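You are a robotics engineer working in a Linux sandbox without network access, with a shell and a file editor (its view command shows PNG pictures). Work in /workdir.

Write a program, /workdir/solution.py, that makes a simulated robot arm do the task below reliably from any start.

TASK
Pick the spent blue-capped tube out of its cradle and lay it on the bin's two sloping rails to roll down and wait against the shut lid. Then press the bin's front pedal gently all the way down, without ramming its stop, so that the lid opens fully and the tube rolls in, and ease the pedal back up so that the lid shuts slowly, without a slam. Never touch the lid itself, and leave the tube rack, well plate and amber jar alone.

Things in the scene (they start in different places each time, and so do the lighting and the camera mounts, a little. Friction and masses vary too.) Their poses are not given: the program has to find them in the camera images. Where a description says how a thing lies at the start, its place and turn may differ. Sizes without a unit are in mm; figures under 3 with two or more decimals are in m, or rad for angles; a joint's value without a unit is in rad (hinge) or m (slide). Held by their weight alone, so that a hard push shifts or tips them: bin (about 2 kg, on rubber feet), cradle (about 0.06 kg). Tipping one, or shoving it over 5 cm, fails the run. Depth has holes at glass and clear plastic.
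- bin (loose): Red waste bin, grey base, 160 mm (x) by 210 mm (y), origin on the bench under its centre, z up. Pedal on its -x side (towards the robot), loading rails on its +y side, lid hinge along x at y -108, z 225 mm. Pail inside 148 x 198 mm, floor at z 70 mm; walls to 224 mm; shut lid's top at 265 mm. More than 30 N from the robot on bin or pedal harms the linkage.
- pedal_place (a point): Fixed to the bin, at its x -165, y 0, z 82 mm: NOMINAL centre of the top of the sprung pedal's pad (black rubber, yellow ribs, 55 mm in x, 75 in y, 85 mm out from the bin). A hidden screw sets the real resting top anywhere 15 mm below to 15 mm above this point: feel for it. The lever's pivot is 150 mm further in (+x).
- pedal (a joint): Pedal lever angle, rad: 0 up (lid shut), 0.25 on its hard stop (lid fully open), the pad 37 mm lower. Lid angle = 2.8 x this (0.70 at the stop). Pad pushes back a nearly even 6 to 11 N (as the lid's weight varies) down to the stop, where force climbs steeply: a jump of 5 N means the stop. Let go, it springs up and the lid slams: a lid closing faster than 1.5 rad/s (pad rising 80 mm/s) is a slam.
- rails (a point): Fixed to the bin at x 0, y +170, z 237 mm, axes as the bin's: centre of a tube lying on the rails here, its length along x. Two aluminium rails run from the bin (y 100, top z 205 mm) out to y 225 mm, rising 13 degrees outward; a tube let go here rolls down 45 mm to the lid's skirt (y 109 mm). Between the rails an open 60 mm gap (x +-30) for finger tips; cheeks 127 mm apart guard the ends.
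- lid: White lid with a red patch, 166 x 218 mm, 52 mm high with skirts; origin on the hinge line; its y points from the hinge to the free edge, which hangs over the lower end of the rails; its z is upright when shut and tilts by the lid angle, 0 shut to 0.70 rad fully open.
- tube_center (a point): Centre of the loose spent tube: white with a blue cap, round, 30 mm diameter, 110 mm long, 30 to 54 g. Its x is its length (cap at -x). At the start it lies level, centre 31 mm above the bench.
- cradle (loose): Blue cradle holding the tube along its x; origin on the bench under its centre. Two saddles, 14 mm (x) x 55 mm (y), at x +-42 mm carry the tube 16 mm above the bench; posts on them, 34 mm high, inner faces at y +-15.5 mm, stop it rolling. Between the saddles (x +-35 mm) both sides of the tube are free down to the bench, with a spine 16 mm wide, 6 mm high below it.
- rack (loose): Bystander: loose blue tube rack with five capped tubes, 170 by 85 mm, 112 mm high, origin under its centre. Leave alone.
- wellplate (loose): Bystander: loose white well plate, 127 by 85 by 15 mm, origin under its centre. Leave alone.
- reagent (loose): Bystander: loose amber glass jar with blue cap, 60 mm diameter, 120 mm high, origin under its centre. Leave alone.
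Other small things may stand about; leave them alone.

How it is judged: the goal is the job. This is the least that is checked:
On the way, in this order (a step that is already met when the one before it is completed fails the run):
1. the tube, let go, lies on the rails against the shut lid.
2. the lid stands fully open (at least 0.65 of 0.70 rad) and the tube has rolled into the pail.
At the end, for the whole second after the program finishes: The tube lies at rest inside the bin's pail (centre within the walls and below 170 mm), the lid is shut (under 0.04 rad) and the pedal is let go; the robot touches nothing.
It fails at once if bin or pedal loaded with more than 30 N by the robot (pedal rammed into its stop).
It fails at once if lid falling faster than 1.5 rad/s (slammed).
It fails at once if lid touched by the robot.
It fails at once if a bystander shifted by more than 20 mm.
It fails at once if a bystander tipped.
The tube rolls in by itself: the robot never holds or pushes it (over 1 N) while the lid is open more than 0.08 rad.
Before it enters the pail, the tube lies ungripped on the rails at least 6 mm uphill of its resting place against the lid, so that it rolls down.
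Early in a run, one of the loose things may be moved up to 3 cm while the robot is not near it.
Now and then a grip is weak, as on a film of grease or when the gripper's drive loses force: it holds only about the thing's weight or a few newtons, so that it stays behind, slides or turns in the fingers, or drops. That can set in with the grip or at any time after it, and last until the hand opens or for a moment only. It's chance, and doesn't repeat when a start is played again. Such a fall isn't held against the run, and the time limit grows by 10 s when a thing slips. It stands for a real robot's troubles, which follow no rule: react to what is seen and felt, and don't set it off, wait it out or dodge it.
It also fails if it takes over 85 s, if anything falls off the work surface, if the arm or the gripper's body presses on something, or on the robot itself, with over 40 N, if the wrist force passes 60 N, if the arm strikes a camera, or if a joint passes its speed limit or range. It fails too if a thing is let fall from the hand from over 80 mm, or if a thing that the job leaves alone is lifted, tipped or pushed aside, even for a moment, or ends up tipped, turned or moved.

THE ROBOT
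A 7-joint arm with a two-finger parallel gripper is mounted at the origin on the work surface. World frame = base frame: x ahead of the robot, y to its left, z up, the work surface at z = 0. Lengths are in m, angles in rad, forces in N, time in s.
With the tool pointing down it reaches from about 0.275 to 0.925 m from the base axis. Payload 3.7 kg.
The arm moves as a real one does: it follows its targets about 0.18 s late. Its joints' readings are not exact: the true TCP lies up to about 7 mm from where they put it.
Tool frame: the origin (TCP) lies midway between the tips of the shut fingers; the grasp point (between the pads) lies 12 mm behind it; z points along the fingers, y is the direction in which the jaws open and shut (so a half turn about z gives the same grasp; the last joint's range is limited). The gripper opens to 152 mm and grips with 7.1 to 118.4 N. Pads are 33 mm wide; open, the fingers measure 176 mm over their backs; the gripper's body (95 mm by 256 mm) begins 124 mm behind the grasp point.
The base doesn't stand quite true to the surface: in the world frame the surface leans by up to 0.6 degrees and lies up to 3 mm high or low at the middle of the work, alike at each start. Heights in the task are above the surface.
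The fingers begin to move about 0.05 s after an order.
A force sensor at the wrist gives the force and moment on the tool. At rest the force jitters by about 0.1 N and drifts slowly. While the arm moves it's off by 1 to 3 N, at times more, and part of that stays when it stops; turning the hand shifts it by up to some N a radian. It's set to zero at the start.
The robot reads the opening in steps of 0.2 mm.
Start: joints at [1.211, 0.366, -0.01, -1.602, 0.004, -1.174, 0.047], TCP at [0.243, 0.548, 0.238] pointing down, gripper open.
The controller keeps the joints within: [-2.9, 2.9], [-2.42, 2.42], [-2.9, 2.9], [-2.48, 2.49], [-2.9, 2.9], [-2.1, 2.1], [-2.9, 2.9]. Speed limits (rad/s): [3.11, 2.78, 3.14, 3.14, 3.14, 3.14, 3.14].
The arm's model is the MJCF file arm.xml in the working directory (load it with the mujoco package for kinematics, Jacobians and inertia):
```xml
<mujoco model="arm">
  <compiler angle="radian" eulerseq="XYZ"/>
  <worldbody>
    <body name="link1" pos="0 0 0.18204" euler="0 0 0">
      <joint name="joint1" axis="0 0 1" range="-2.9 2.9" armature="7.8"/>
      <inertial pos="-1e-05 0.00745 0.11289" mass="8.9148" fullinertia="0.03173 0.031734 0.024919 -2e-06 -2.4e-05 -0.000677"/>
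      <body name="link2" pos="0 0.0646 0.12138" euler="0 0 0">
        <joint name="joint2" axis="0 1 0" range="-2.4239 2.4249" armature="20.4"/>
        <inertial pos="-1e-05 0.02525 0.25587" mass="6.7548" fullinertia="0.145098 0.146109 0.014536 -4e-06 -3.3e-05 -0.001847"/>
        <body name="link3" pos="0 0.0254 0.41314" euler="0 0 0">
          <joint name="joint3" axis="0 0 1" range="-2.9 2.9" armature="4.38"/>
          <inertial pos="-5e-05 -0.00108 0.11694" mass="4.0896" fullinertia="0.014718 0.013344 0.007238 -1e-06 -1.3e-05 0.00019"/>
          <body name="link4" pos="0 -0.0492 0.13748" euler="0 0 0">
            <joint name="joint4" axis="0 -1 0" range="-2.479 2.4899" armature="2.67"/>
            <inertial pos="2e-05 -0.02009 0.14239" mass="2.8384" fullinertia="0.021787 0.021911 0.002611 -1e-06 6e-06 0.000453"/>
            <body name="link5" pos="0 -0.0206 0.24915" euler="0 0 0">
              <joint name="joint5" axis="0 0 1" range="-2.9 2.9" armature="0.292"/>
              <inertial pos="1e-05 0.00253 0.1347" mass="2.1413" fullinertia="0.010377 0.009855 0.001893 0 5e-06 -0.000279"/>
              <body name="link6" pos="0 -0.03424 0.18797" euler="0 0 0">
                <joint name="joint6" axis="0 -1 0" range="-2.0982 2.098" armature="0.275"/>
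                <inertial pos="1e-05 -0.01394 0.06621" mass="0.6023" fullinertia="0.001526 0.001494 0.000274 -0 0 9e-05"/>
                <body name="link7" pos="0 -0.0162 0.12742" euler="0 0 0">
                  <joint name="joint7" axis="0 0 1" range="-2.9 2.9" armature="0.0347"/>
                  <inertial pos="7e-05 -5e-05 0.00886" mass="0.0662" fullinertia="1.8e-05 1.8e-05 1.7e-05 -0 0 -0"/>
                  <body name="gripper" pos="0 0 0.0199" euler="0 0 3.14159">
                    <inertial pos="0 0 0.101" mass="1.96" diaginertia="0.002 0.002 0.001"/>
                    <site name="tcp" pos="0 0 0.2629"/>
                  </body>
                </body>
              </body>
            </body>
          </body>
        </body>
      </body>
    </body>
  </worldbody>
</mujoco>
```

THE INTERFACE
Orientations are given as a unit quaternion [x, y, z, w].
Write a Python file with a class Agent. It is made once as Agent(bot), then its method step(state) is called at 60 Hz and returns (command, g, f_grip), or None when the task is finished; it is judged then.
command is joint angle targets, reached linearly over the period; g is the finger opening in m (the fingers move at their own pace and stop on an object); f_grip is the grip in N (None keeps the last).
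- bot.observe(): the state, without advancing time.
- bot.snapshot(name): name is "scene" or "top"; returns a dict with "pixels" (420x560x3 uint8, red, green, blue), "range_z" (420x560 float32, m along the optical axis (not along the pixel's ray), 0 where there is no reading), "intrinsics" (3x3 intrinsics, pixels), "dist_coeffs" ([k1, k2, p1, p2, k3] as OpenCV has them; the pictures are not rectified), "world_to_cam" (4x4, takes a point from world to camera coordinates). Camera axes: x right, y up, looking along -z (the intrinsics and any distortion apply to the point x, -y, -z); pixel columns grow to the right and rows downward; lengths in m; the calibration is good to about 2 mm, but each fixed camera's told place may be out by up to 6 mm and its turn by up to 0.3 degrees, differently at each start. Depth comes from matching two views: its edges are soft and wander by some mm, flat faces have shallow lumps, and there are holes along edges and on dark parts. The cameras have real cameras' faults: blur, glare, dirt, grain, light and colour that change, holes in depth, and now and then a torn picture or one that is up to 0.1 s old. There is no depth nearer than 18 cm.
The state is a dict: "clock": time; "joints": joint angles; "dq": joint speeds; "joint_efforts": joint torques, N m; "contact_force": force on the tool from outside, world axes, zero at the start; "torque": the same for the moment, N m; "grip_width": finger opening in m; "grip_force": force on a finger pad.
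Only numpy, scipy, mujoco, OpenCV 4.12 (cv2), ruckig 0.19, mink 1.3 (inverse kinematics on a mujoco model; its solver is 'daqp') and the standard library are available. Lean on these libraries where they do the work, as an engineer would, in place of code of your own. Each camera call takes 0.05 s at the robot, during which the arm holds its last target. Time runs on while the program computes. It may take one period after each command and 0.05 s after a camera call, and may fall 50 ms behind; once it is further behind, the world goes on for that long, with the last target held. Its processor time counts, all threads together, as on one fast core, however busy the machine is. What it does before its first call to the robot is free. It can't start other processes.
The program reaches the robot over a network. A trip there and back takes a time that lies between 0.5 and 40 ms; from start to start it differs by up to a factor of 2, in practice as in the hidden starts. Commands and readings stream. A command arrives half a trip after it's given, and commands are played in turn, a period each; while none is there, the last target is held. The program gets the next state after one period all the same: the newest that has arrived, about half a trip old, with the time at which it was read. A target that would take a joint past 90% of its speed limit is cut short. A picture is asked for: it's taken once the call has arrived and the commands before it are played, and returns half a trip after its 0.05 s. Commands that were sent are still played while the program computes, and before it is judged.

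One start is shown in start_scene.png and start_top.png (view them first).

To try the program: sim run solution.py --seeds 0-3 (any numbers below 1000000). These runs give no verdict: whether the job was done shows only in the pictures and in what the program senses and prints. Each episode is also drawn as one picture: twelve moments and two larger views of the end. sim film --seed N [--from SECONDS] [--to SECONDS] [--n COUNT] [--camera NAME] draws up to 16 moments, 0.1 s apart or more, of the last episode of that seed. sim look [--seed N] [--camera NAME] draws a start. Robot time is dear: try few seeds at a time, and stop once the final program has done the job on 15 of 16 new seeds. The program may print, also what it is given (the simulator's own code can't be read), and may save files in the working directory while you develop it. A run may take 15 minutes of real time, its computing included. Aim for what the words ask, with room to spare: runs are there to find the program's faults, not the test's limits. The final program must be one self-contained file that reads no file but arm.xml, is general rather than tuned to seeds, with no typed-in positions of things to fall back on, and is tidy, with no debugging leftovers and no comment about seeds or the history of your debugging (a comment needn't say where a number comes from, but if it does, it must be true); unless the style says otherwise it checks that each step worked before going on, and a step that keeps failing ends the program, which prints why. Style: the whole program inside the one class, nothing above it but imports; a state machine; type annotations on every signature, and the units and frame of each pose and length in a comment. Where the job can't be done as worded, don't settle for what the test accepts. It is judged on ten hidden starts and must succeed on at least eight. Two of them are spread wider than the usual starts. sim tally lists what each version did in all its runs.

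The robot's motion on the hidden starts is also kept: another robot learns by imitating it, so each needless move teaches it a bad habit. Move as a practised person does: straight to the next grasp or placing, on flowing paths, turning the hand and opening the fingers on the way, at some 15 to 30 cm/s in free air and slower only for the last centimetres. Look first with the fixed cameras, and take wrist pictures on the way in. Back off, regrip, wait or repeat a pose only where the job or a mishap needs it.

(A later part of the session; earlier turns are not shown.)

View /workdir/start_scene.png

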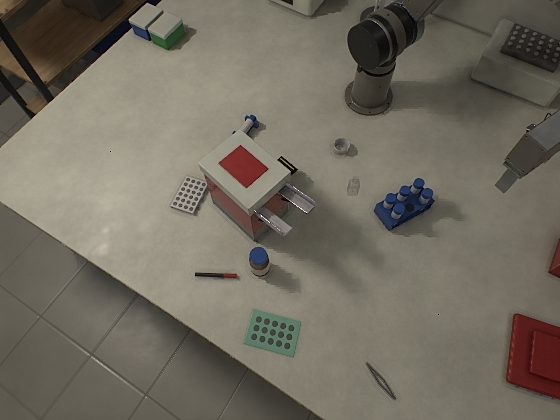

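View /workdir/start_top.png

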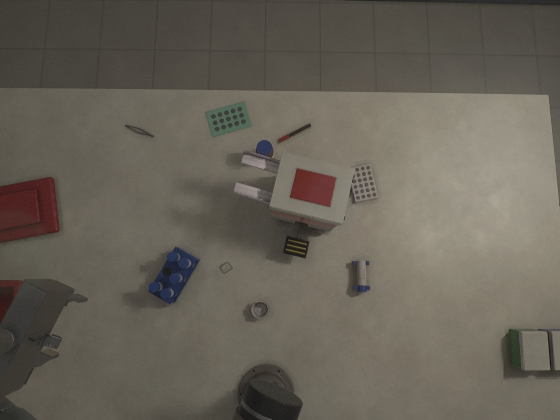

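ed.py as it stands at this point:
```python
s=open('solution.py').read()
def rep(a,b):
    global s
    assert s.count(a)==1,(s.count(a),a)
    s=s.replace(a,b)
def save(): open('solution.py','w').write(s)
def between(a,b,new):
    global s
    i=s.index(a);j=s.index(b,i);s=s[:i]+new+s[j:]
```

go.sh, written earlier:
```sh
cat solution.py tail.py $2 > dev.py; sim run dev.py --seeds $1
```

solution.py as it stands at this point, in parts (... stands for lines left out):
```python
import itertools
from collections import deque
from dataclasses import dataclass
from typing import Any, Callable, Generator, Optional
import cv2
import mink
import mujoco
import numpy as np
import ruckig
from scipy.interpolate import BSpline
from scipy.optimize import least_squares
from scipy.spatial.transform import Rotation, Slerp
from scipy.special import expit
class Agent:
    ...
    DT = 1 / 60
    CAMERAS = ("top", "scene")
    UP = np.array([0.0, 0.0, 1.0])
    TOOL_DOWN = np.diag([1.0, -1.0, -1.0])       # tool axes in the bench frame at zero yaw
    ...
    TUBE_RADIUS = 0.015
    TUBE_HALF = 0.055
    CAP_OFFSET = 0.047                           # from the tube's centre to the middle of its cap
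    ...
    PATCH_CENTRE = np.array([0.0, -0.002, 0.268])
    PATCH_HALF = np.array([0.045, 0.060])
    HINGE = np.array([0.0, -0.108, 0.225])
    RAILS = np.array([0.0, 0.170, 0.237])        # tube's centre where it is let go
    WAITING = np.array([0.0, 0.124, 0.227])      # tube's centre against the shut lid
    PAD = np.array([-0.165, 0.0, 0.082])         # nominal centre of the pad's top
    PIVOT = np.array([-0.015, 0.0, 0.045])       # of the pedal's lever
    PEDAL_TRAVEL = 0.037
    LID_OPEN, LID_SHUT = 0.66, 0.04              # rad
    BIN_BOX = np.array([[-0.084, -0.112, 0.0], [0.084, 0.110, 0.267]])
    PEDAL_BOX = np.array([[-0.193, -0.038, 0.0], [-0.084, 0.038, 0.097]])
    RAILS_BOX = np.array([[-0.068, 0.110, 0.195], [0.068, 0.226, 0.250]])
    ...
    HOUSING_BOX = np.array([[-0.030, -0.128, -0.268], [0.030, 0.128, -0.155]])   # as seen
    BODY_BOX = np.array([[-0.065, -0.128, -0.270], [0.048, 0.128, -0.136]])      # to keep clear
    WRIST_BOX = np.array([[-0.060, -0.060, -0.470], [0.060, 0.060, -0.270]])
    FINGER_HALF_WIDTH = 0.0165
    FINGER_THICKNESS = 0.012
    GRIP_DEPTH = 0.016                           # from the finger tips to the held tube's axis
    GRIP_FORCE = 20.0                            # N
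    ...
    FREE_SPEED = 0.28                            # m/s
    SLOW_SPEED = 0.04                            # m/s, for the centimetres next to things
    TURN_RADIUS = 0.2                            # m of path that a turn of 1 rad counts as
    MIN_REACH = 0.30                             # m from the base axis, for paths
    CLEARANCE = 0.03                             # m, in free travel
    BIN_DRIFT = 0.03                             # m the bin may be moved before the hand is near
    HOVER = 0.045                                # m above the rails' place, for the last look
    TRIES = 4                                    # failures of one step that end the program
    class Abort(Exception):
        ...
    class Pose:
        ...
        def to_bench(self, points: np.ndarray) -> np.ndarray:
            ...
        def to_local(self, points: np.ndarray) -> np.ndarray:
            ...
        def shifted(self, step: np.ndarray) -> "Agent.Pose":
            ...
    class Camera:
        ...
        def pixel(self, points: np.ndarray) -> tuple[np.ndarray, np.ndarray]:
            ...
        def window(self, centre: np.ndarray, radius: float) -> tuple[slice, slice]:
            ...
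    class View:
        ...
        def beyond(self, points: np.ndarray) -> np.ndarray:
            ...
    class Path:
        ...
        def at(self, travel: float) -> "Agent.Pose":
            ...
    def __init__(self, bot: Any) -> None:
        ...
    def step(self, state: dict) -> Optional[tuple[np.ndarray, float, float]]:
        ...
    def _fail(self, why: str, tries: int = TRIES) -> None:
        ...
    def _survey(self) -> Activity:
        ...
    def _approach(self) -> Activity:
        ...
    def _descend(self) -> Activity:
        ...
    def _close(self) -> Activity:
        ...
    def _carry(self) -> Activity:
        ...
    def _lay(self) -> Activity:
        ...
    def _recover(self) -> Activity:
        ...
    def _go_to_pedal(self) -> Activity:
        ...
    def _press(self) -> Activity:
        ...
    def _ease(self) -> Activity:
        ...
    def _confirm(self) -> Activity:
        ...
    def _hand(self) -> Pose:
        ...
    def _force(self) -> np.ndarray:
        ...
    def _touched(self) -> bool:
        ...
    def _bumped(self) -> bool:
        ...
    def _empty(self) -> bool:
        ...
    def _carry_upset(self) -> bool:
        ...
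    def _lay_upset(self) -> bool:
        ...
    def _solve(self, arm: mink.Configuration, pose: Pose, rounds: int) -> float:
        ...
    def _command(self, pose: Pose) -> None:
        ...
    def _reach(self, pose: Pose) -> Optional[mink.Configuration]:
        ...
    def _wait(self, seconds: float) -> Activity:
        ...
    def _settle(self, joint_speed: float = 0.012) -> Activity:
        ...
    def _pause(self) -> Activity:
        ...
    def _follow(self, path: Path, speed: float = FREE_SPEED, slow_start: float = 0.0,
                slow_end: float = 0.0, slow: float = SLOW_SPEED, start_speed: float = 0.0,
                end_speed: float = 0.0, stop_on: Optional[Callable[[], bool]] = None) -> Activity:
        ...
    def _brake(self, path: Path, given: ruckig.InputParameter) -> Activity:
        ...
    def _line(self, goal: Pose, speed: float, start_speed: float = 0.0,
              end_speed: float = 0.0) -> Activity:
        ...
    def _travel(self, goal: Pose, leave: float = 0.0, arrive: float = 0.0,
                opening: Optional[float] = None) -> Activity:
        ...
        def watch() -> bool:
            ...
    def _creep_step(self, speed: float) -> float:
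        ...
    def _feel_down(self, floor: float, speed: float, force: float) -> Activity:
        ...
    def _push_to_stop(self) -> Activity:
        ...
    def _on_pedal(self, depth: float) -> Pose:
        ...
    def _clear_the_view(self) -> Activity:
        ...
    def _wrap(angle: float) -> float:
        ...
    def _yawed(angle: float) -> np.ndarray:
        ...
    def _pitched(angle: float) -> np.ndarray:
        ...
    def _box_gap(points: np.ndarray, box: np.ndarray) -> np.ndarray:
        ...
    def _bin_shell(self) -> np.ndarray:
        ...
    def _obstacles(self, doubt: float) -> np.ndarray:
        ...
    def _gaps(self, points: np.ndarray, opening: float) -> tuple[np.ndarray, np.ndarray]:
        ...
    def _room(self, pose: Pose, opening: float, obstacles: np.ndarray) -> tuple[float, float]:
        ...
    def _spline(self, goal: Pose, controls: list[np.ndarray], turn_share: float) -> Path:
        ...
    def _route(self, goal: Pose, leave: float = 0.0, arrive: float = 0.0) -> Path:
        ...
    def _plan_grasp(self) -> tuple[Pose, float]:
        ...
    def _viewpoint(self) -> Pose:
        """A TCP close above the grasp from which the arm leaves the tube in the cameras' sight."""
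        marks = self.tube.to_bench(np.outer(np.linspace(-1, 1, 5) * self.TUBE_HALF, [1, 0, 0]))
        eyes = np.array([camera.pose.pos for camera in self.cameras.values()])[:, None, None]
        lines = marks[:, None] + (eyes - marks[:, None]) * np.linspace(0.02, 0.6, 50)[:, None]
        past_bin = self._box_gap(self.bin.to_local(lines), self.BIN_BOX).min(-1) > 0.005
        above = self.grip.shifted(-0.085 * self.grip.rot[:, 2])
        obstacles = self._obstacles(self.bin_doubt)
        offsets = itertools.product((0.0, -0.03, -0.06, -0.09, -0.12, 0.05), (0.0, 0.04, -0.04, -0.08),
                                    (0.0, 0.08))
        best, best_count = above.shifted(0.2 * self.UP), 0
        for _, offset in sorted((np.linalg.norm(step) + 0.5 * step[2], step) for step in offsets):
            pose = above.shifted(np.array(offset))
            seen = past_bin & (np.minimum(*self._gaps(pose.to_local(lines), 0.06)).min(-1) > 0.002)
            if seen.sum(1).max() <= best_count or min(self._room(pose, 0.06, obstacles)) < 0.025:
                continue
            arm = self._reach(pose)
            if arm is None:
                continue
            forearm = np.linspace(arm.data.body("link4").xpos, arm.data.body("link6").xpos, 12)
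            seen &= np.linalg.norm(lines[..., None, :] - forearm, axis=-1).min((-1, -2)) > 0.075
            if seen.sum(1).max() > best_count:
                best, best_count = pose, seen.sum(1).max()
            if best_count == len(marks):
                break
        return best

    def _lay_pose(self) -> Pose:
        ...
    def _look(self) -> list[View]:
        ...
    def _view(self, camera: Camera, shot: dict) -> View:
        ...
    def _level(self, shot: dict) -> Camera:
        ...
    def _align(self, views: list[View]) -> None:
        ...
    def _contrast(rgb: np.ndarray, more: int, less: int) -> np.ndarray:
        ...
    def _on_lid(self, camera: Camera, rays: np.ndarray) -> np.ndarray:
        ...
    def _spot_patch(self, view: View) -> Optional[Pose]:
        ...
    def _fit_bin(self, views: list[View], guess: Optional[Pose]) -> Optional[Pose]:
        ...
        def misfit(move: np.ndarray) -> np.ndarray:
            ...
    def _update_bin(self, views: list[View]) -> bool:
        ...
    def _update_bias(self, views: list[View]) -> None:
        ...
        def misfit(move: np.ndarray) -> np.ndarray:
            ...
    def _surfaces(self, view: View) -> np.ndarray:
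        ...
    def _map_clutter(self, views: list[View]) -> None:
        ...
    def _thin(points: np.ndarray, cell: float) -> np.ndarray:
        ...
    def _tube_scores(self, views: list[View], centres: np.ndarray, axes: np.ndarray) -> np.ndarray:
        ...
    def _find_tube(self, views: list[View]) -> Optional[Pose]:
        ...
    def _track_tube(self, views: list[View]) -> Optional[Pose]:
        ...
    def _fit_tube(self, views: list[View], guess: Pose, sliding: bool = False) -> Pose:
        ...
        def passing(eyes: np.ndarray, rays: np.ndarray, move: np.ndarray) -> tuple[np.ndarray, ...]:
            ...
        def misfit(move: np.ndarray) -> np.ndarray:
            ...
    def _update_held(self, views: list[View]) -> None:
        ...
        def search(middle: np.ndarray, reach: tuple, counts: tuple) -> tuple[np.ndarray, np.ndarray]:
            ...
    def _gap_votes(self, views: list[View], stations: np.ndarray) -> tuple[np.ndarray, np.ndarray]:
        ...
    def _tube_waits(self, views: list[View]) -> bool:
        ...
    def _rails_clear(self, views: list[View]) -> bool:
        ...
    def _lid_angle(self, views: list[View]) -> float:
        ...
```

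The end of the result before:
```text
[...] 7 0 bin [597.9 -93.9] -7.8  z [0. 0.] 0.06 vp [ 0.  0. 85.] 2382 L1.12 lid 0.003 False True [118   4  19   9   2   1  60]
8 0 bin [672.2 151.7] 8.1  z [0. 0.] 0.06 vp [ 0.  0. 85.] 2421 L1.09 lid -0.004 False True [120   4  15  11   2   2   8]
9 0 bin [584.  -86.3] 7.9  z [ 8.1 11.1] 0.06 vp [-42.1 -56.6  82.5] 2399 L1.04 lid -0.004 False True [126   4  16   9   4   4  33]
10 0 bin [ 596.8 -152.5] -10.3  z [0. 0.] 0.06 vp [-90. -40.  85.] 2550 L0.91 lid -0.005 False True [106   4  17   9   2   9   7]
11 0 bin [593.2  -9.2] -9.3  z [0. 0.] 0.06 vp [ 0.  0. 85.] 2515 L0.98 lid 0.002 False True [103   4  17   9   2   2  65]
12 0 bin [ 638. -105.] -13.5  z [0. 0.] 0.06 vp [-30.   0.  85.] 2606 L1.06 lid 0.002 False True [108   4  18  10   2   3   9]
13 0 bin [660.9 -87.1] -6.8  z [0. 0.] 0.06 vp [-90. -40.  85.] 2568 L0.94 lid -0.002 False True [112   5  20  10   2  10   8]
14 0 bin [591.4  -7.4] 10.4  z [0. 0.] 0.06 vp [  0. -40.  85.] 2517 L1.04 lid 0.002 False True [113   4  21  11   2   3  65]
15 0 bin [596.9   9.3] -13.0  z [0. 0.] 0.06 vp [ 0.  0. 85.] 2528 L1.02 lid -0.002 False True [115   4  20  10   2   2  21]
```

```bash
cd /workdir; python - <<'E'
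from ed import *
rep("if best_count == len(marks):","if best_count >= len(marks) - 1:")
save()
E
sh go.sh 7-14 | grep -v -e drawn -e printed: -e 'lid -\?0.00'
```

```text
seed 7: ran (26.45 s, 0.36 s of it while the program computed)
  peaks (forces smoothed over 0.04 s; joint_speed as a share of its limit): {'wrist_N': 16.04, 'joint_speed': 0.24}
    survey tube (array([ 478. , -469.4,   30.3]), array([-6.6,  0. ]))
    logs/477_-469.pkl
    held [  0.   0. -16.] [ -1.3   0.  -16. ] pitch 0.00 w 29.7
    touchdown dz -0.6 [-0.4  0.4  2.7]
    lid 0.705 clear True
    Done: the tube has rolled into the bin and the lid is shut.
    approach 0.0 | descend 5.2 | close 7.1 | carry 7.4 | lay 11.1 | go_to_pedal 13.7 | press 16.3 | ease 21.3 | confirm 24.7 | done 25.0
    press: top seen 74.5 felt 71.6 depth 39.0 Fmax 16.6
    min grip 19.993963837623596
seed 8: ran (27.27 s, 0.3 s of it while the program computed)
  peaks (forces smoothed over 0.04 s; joint_speed as a share of its limit): {'wrist_N': 15.74, 'joint_speed': 0.24}
    survey tube (array([ 369.9, -424. ,   29.4]), array([-52.7,   0. ]))
    logs/369_-423.pkl
    held [  0.   0. -16.] [ -1.   0. -18.] pitch 0.00 w 29.9
    touchdown dz -1.6 [-0.6  0.3  2.2]
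    lid 0.699 clear True
    Done: the tube has rolled into the bin and the lid is shut.
    approach 0.0 | descend 5.1 | close 6.9 | carry 7.2 | lay 11.6 | go_to_pedal 14.4 | press 16.9 | ease 22.2 | confirm 25.6 | done 25.8
    press: top seen 91.5 felt 87.8 depth 39.3 Fmax 16.0
    min grip 19.756019711494446
seed 9: ran (25.91 s, 0.42 s of it while the program computed)
  peaks (forces smoothed over 0.04 s; joint_speed as a share of its limit): {'wrist_N': 16.87, 'joint_speed': 0.27}
    survey tube (array([ 455.9, -323.2,   31.8]), array([-37.9,   0. ]))
    tilt [  0.  -13.8] 0.06
    tilt [ 0.  -6.9] 0.06
    logs/455_-323.pkl
    held [  0.   0. -16.] [  2.2   0.  -15.9] pitch -0.00 w 30.6
    touchdown dz 0.1 [-0.5 -0.3  2.9]
    lid 0.699 clear True
    Done: the tube has rolled into the bin and the lid is shut.
    approach 0.0 | descend 4.9 | close 6.9 | carry 7.2 | lay 10.6 | go_to_pedal 13.0 | press 15.5 | ease 20.8 | confirm 24.1 | done 24.4
    press: top seen 87.1 felt 83.5 depth 39.3 Fmax 17.3
    min grip 19.026443185284734
seed 10: ran (25.02 s, 0.25 s of it while the program computed)
  peaks (forces smoothed over 0.04 s; joint_speed as a share of its limit): {'wrist_N': 16.83, 'joint_speed': 0.29}
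    survey tube (array([ 380.5, -271. ,   30. ]), array([4.7, 0. ]))
    logs/380_-271.pkl
    held [  0.   0. -16.] [ -0.5   0.  -16.1] pitch 0.00 w 29.7
    touchdown dz -0.2 [ 0.3 -0.1  1.9]
    lid 0.704 clear True
    Done: the tube has rolled into the bin and the lid is shut.
    approach 0.0 | descend 4.3 | close 6.4 | carry 6.7 | lay 9.7 | go_to_pedal 12.2 | press 14.7 | ease 19.9 | confirm 23.3 | done 23.6
    press: top seen 82.0 felt 77.8 depth 39.1 Fmax 17.2
    min grip 19.7859987616539
seed 11: ran (26.17 s, 0.32 s of it while the program computed)
  peaks (forces smoothed over 0.04 s; joint_speed as a share of its limit): {'wrist_N': 16.56, 'joint_speed': 0.25}
    survey tube (array([ 471. , -461.6,   30.9]), array([8.7, 0. ]))
    logs/471_-461.pkl
    held [  0.   0. -16.] [ -0.    0.  -16.1] pitch 0.00 w 29.7
    touchdown dz 0.3 [-0.3  0.1  2.4]
    lid 0.710 clear True
    Done: the tube has rolled into the bin and the lid is shut.
    approach 0.0 | descend 5.1 | close 6.9 | carry 7.2 | lay 11.1 | go_to_pedal 13.6 | press 16.1 | ease 21.0 | confirm 24.4 | done 24.7
    press: top seen 69.9 felt 67.2 depth 38.6 Fmax 16.7
    min grip 19.90426540374756
seed 12: ran (25.65 s, 0.35 s of it while the program computed)
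  peaks (forces smoothed over 0.04 s; joint_speed as a share of its limit): {'wrist_N': 18.94, 'joint_speed': 0.3}
    survey tube (array([ 484.4, -298.6,   31.8]), array([22.7,  0. ]))
    logs/484_-298.pkl
    held [  0.   0. -16.] [  0.2   0.  -15.7] pitch 0.00 w 29.7
    touchdown dz -0.4 [-0.2  0.3  2.4]
    lid 0.708 clear True
    Done: the tube has rolled into the bin and the lid is shut.
    approach 0.0 | descend 4.7 | close 6.5 | carry 6.8 | lay 10.4 | go_to_pedal 12.9 | press 15.4 | ease 20.6 | confirm 23.9 | done 24.2
    press: top seen 76.0 felt 72.8 depth 39.1 Fmax 19.6
    min grip 19.864011704921722
seed 13: ran (25.71 s, 0.37 s of it while the program computed)
  peaks (forces smoothed over 0.04 s; joint_speed as a share of its limit): {'wrist_N': 17.14, 'joint_speed': 0.3}
    survey tube (array([ 502.2, -315. ,   30.5]), array([35.4,  0. ]))
    logs/502_-314.pkl
    held [  0.   0. -16.] [ -0.    0.  -16.4] pitch 0.00 w 29.7
    touchdown dz -0.2 [0.  0.1 2. ]
    lid 0.707 clear True
    Done: the tube has rolled into the bin and the lid is shut.
    approach 0.0 | descend 4.6 | close 6.6 | carry 6.9 | lay 10.3 | go_to_pedal 12.9 | press 15.4 | ease 20.6 | confirm 24.0 | done 24.2
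    press: top seen 68.9 felt 65.0 depth 38.7 Fmax 17.2
    min grip 19.99723970890045
seed 14: ran (25.82 s, 0.35 s of it while the program computed)
  peaks (forces smoothed over 0.04 s; joint_speed as a share of its limit): {'wrist_N': 16.02, 'joint_speed': 0.28}
    survey tube (array([ 563.6, -292.8,   32.3]), array([30.2,  0. ]))
    logs/563_-292.pkl
    held [  0.   0. -16.] [  1.2   0.  -15.9] pitch 0.00 w 29.7
    touchdown dz -0.4 [ 0.1 -0.1  2.6]
    lid 0.704 clear True
    Done: the tube has rolled into the bin and the lid is shut.
    approach 0.0 | descend 5.0 | close 6.8 | carry 7.2 | lay 10.6 | go_to_pedal 13.1 | press 15.6 | ease 20.9 | confirm 24.1 | done 24.4
    press: top seen 85.7 felt 81.2 depth 39.1 Fmax 16.0
    min grip 19.983163475990295
8 run
```

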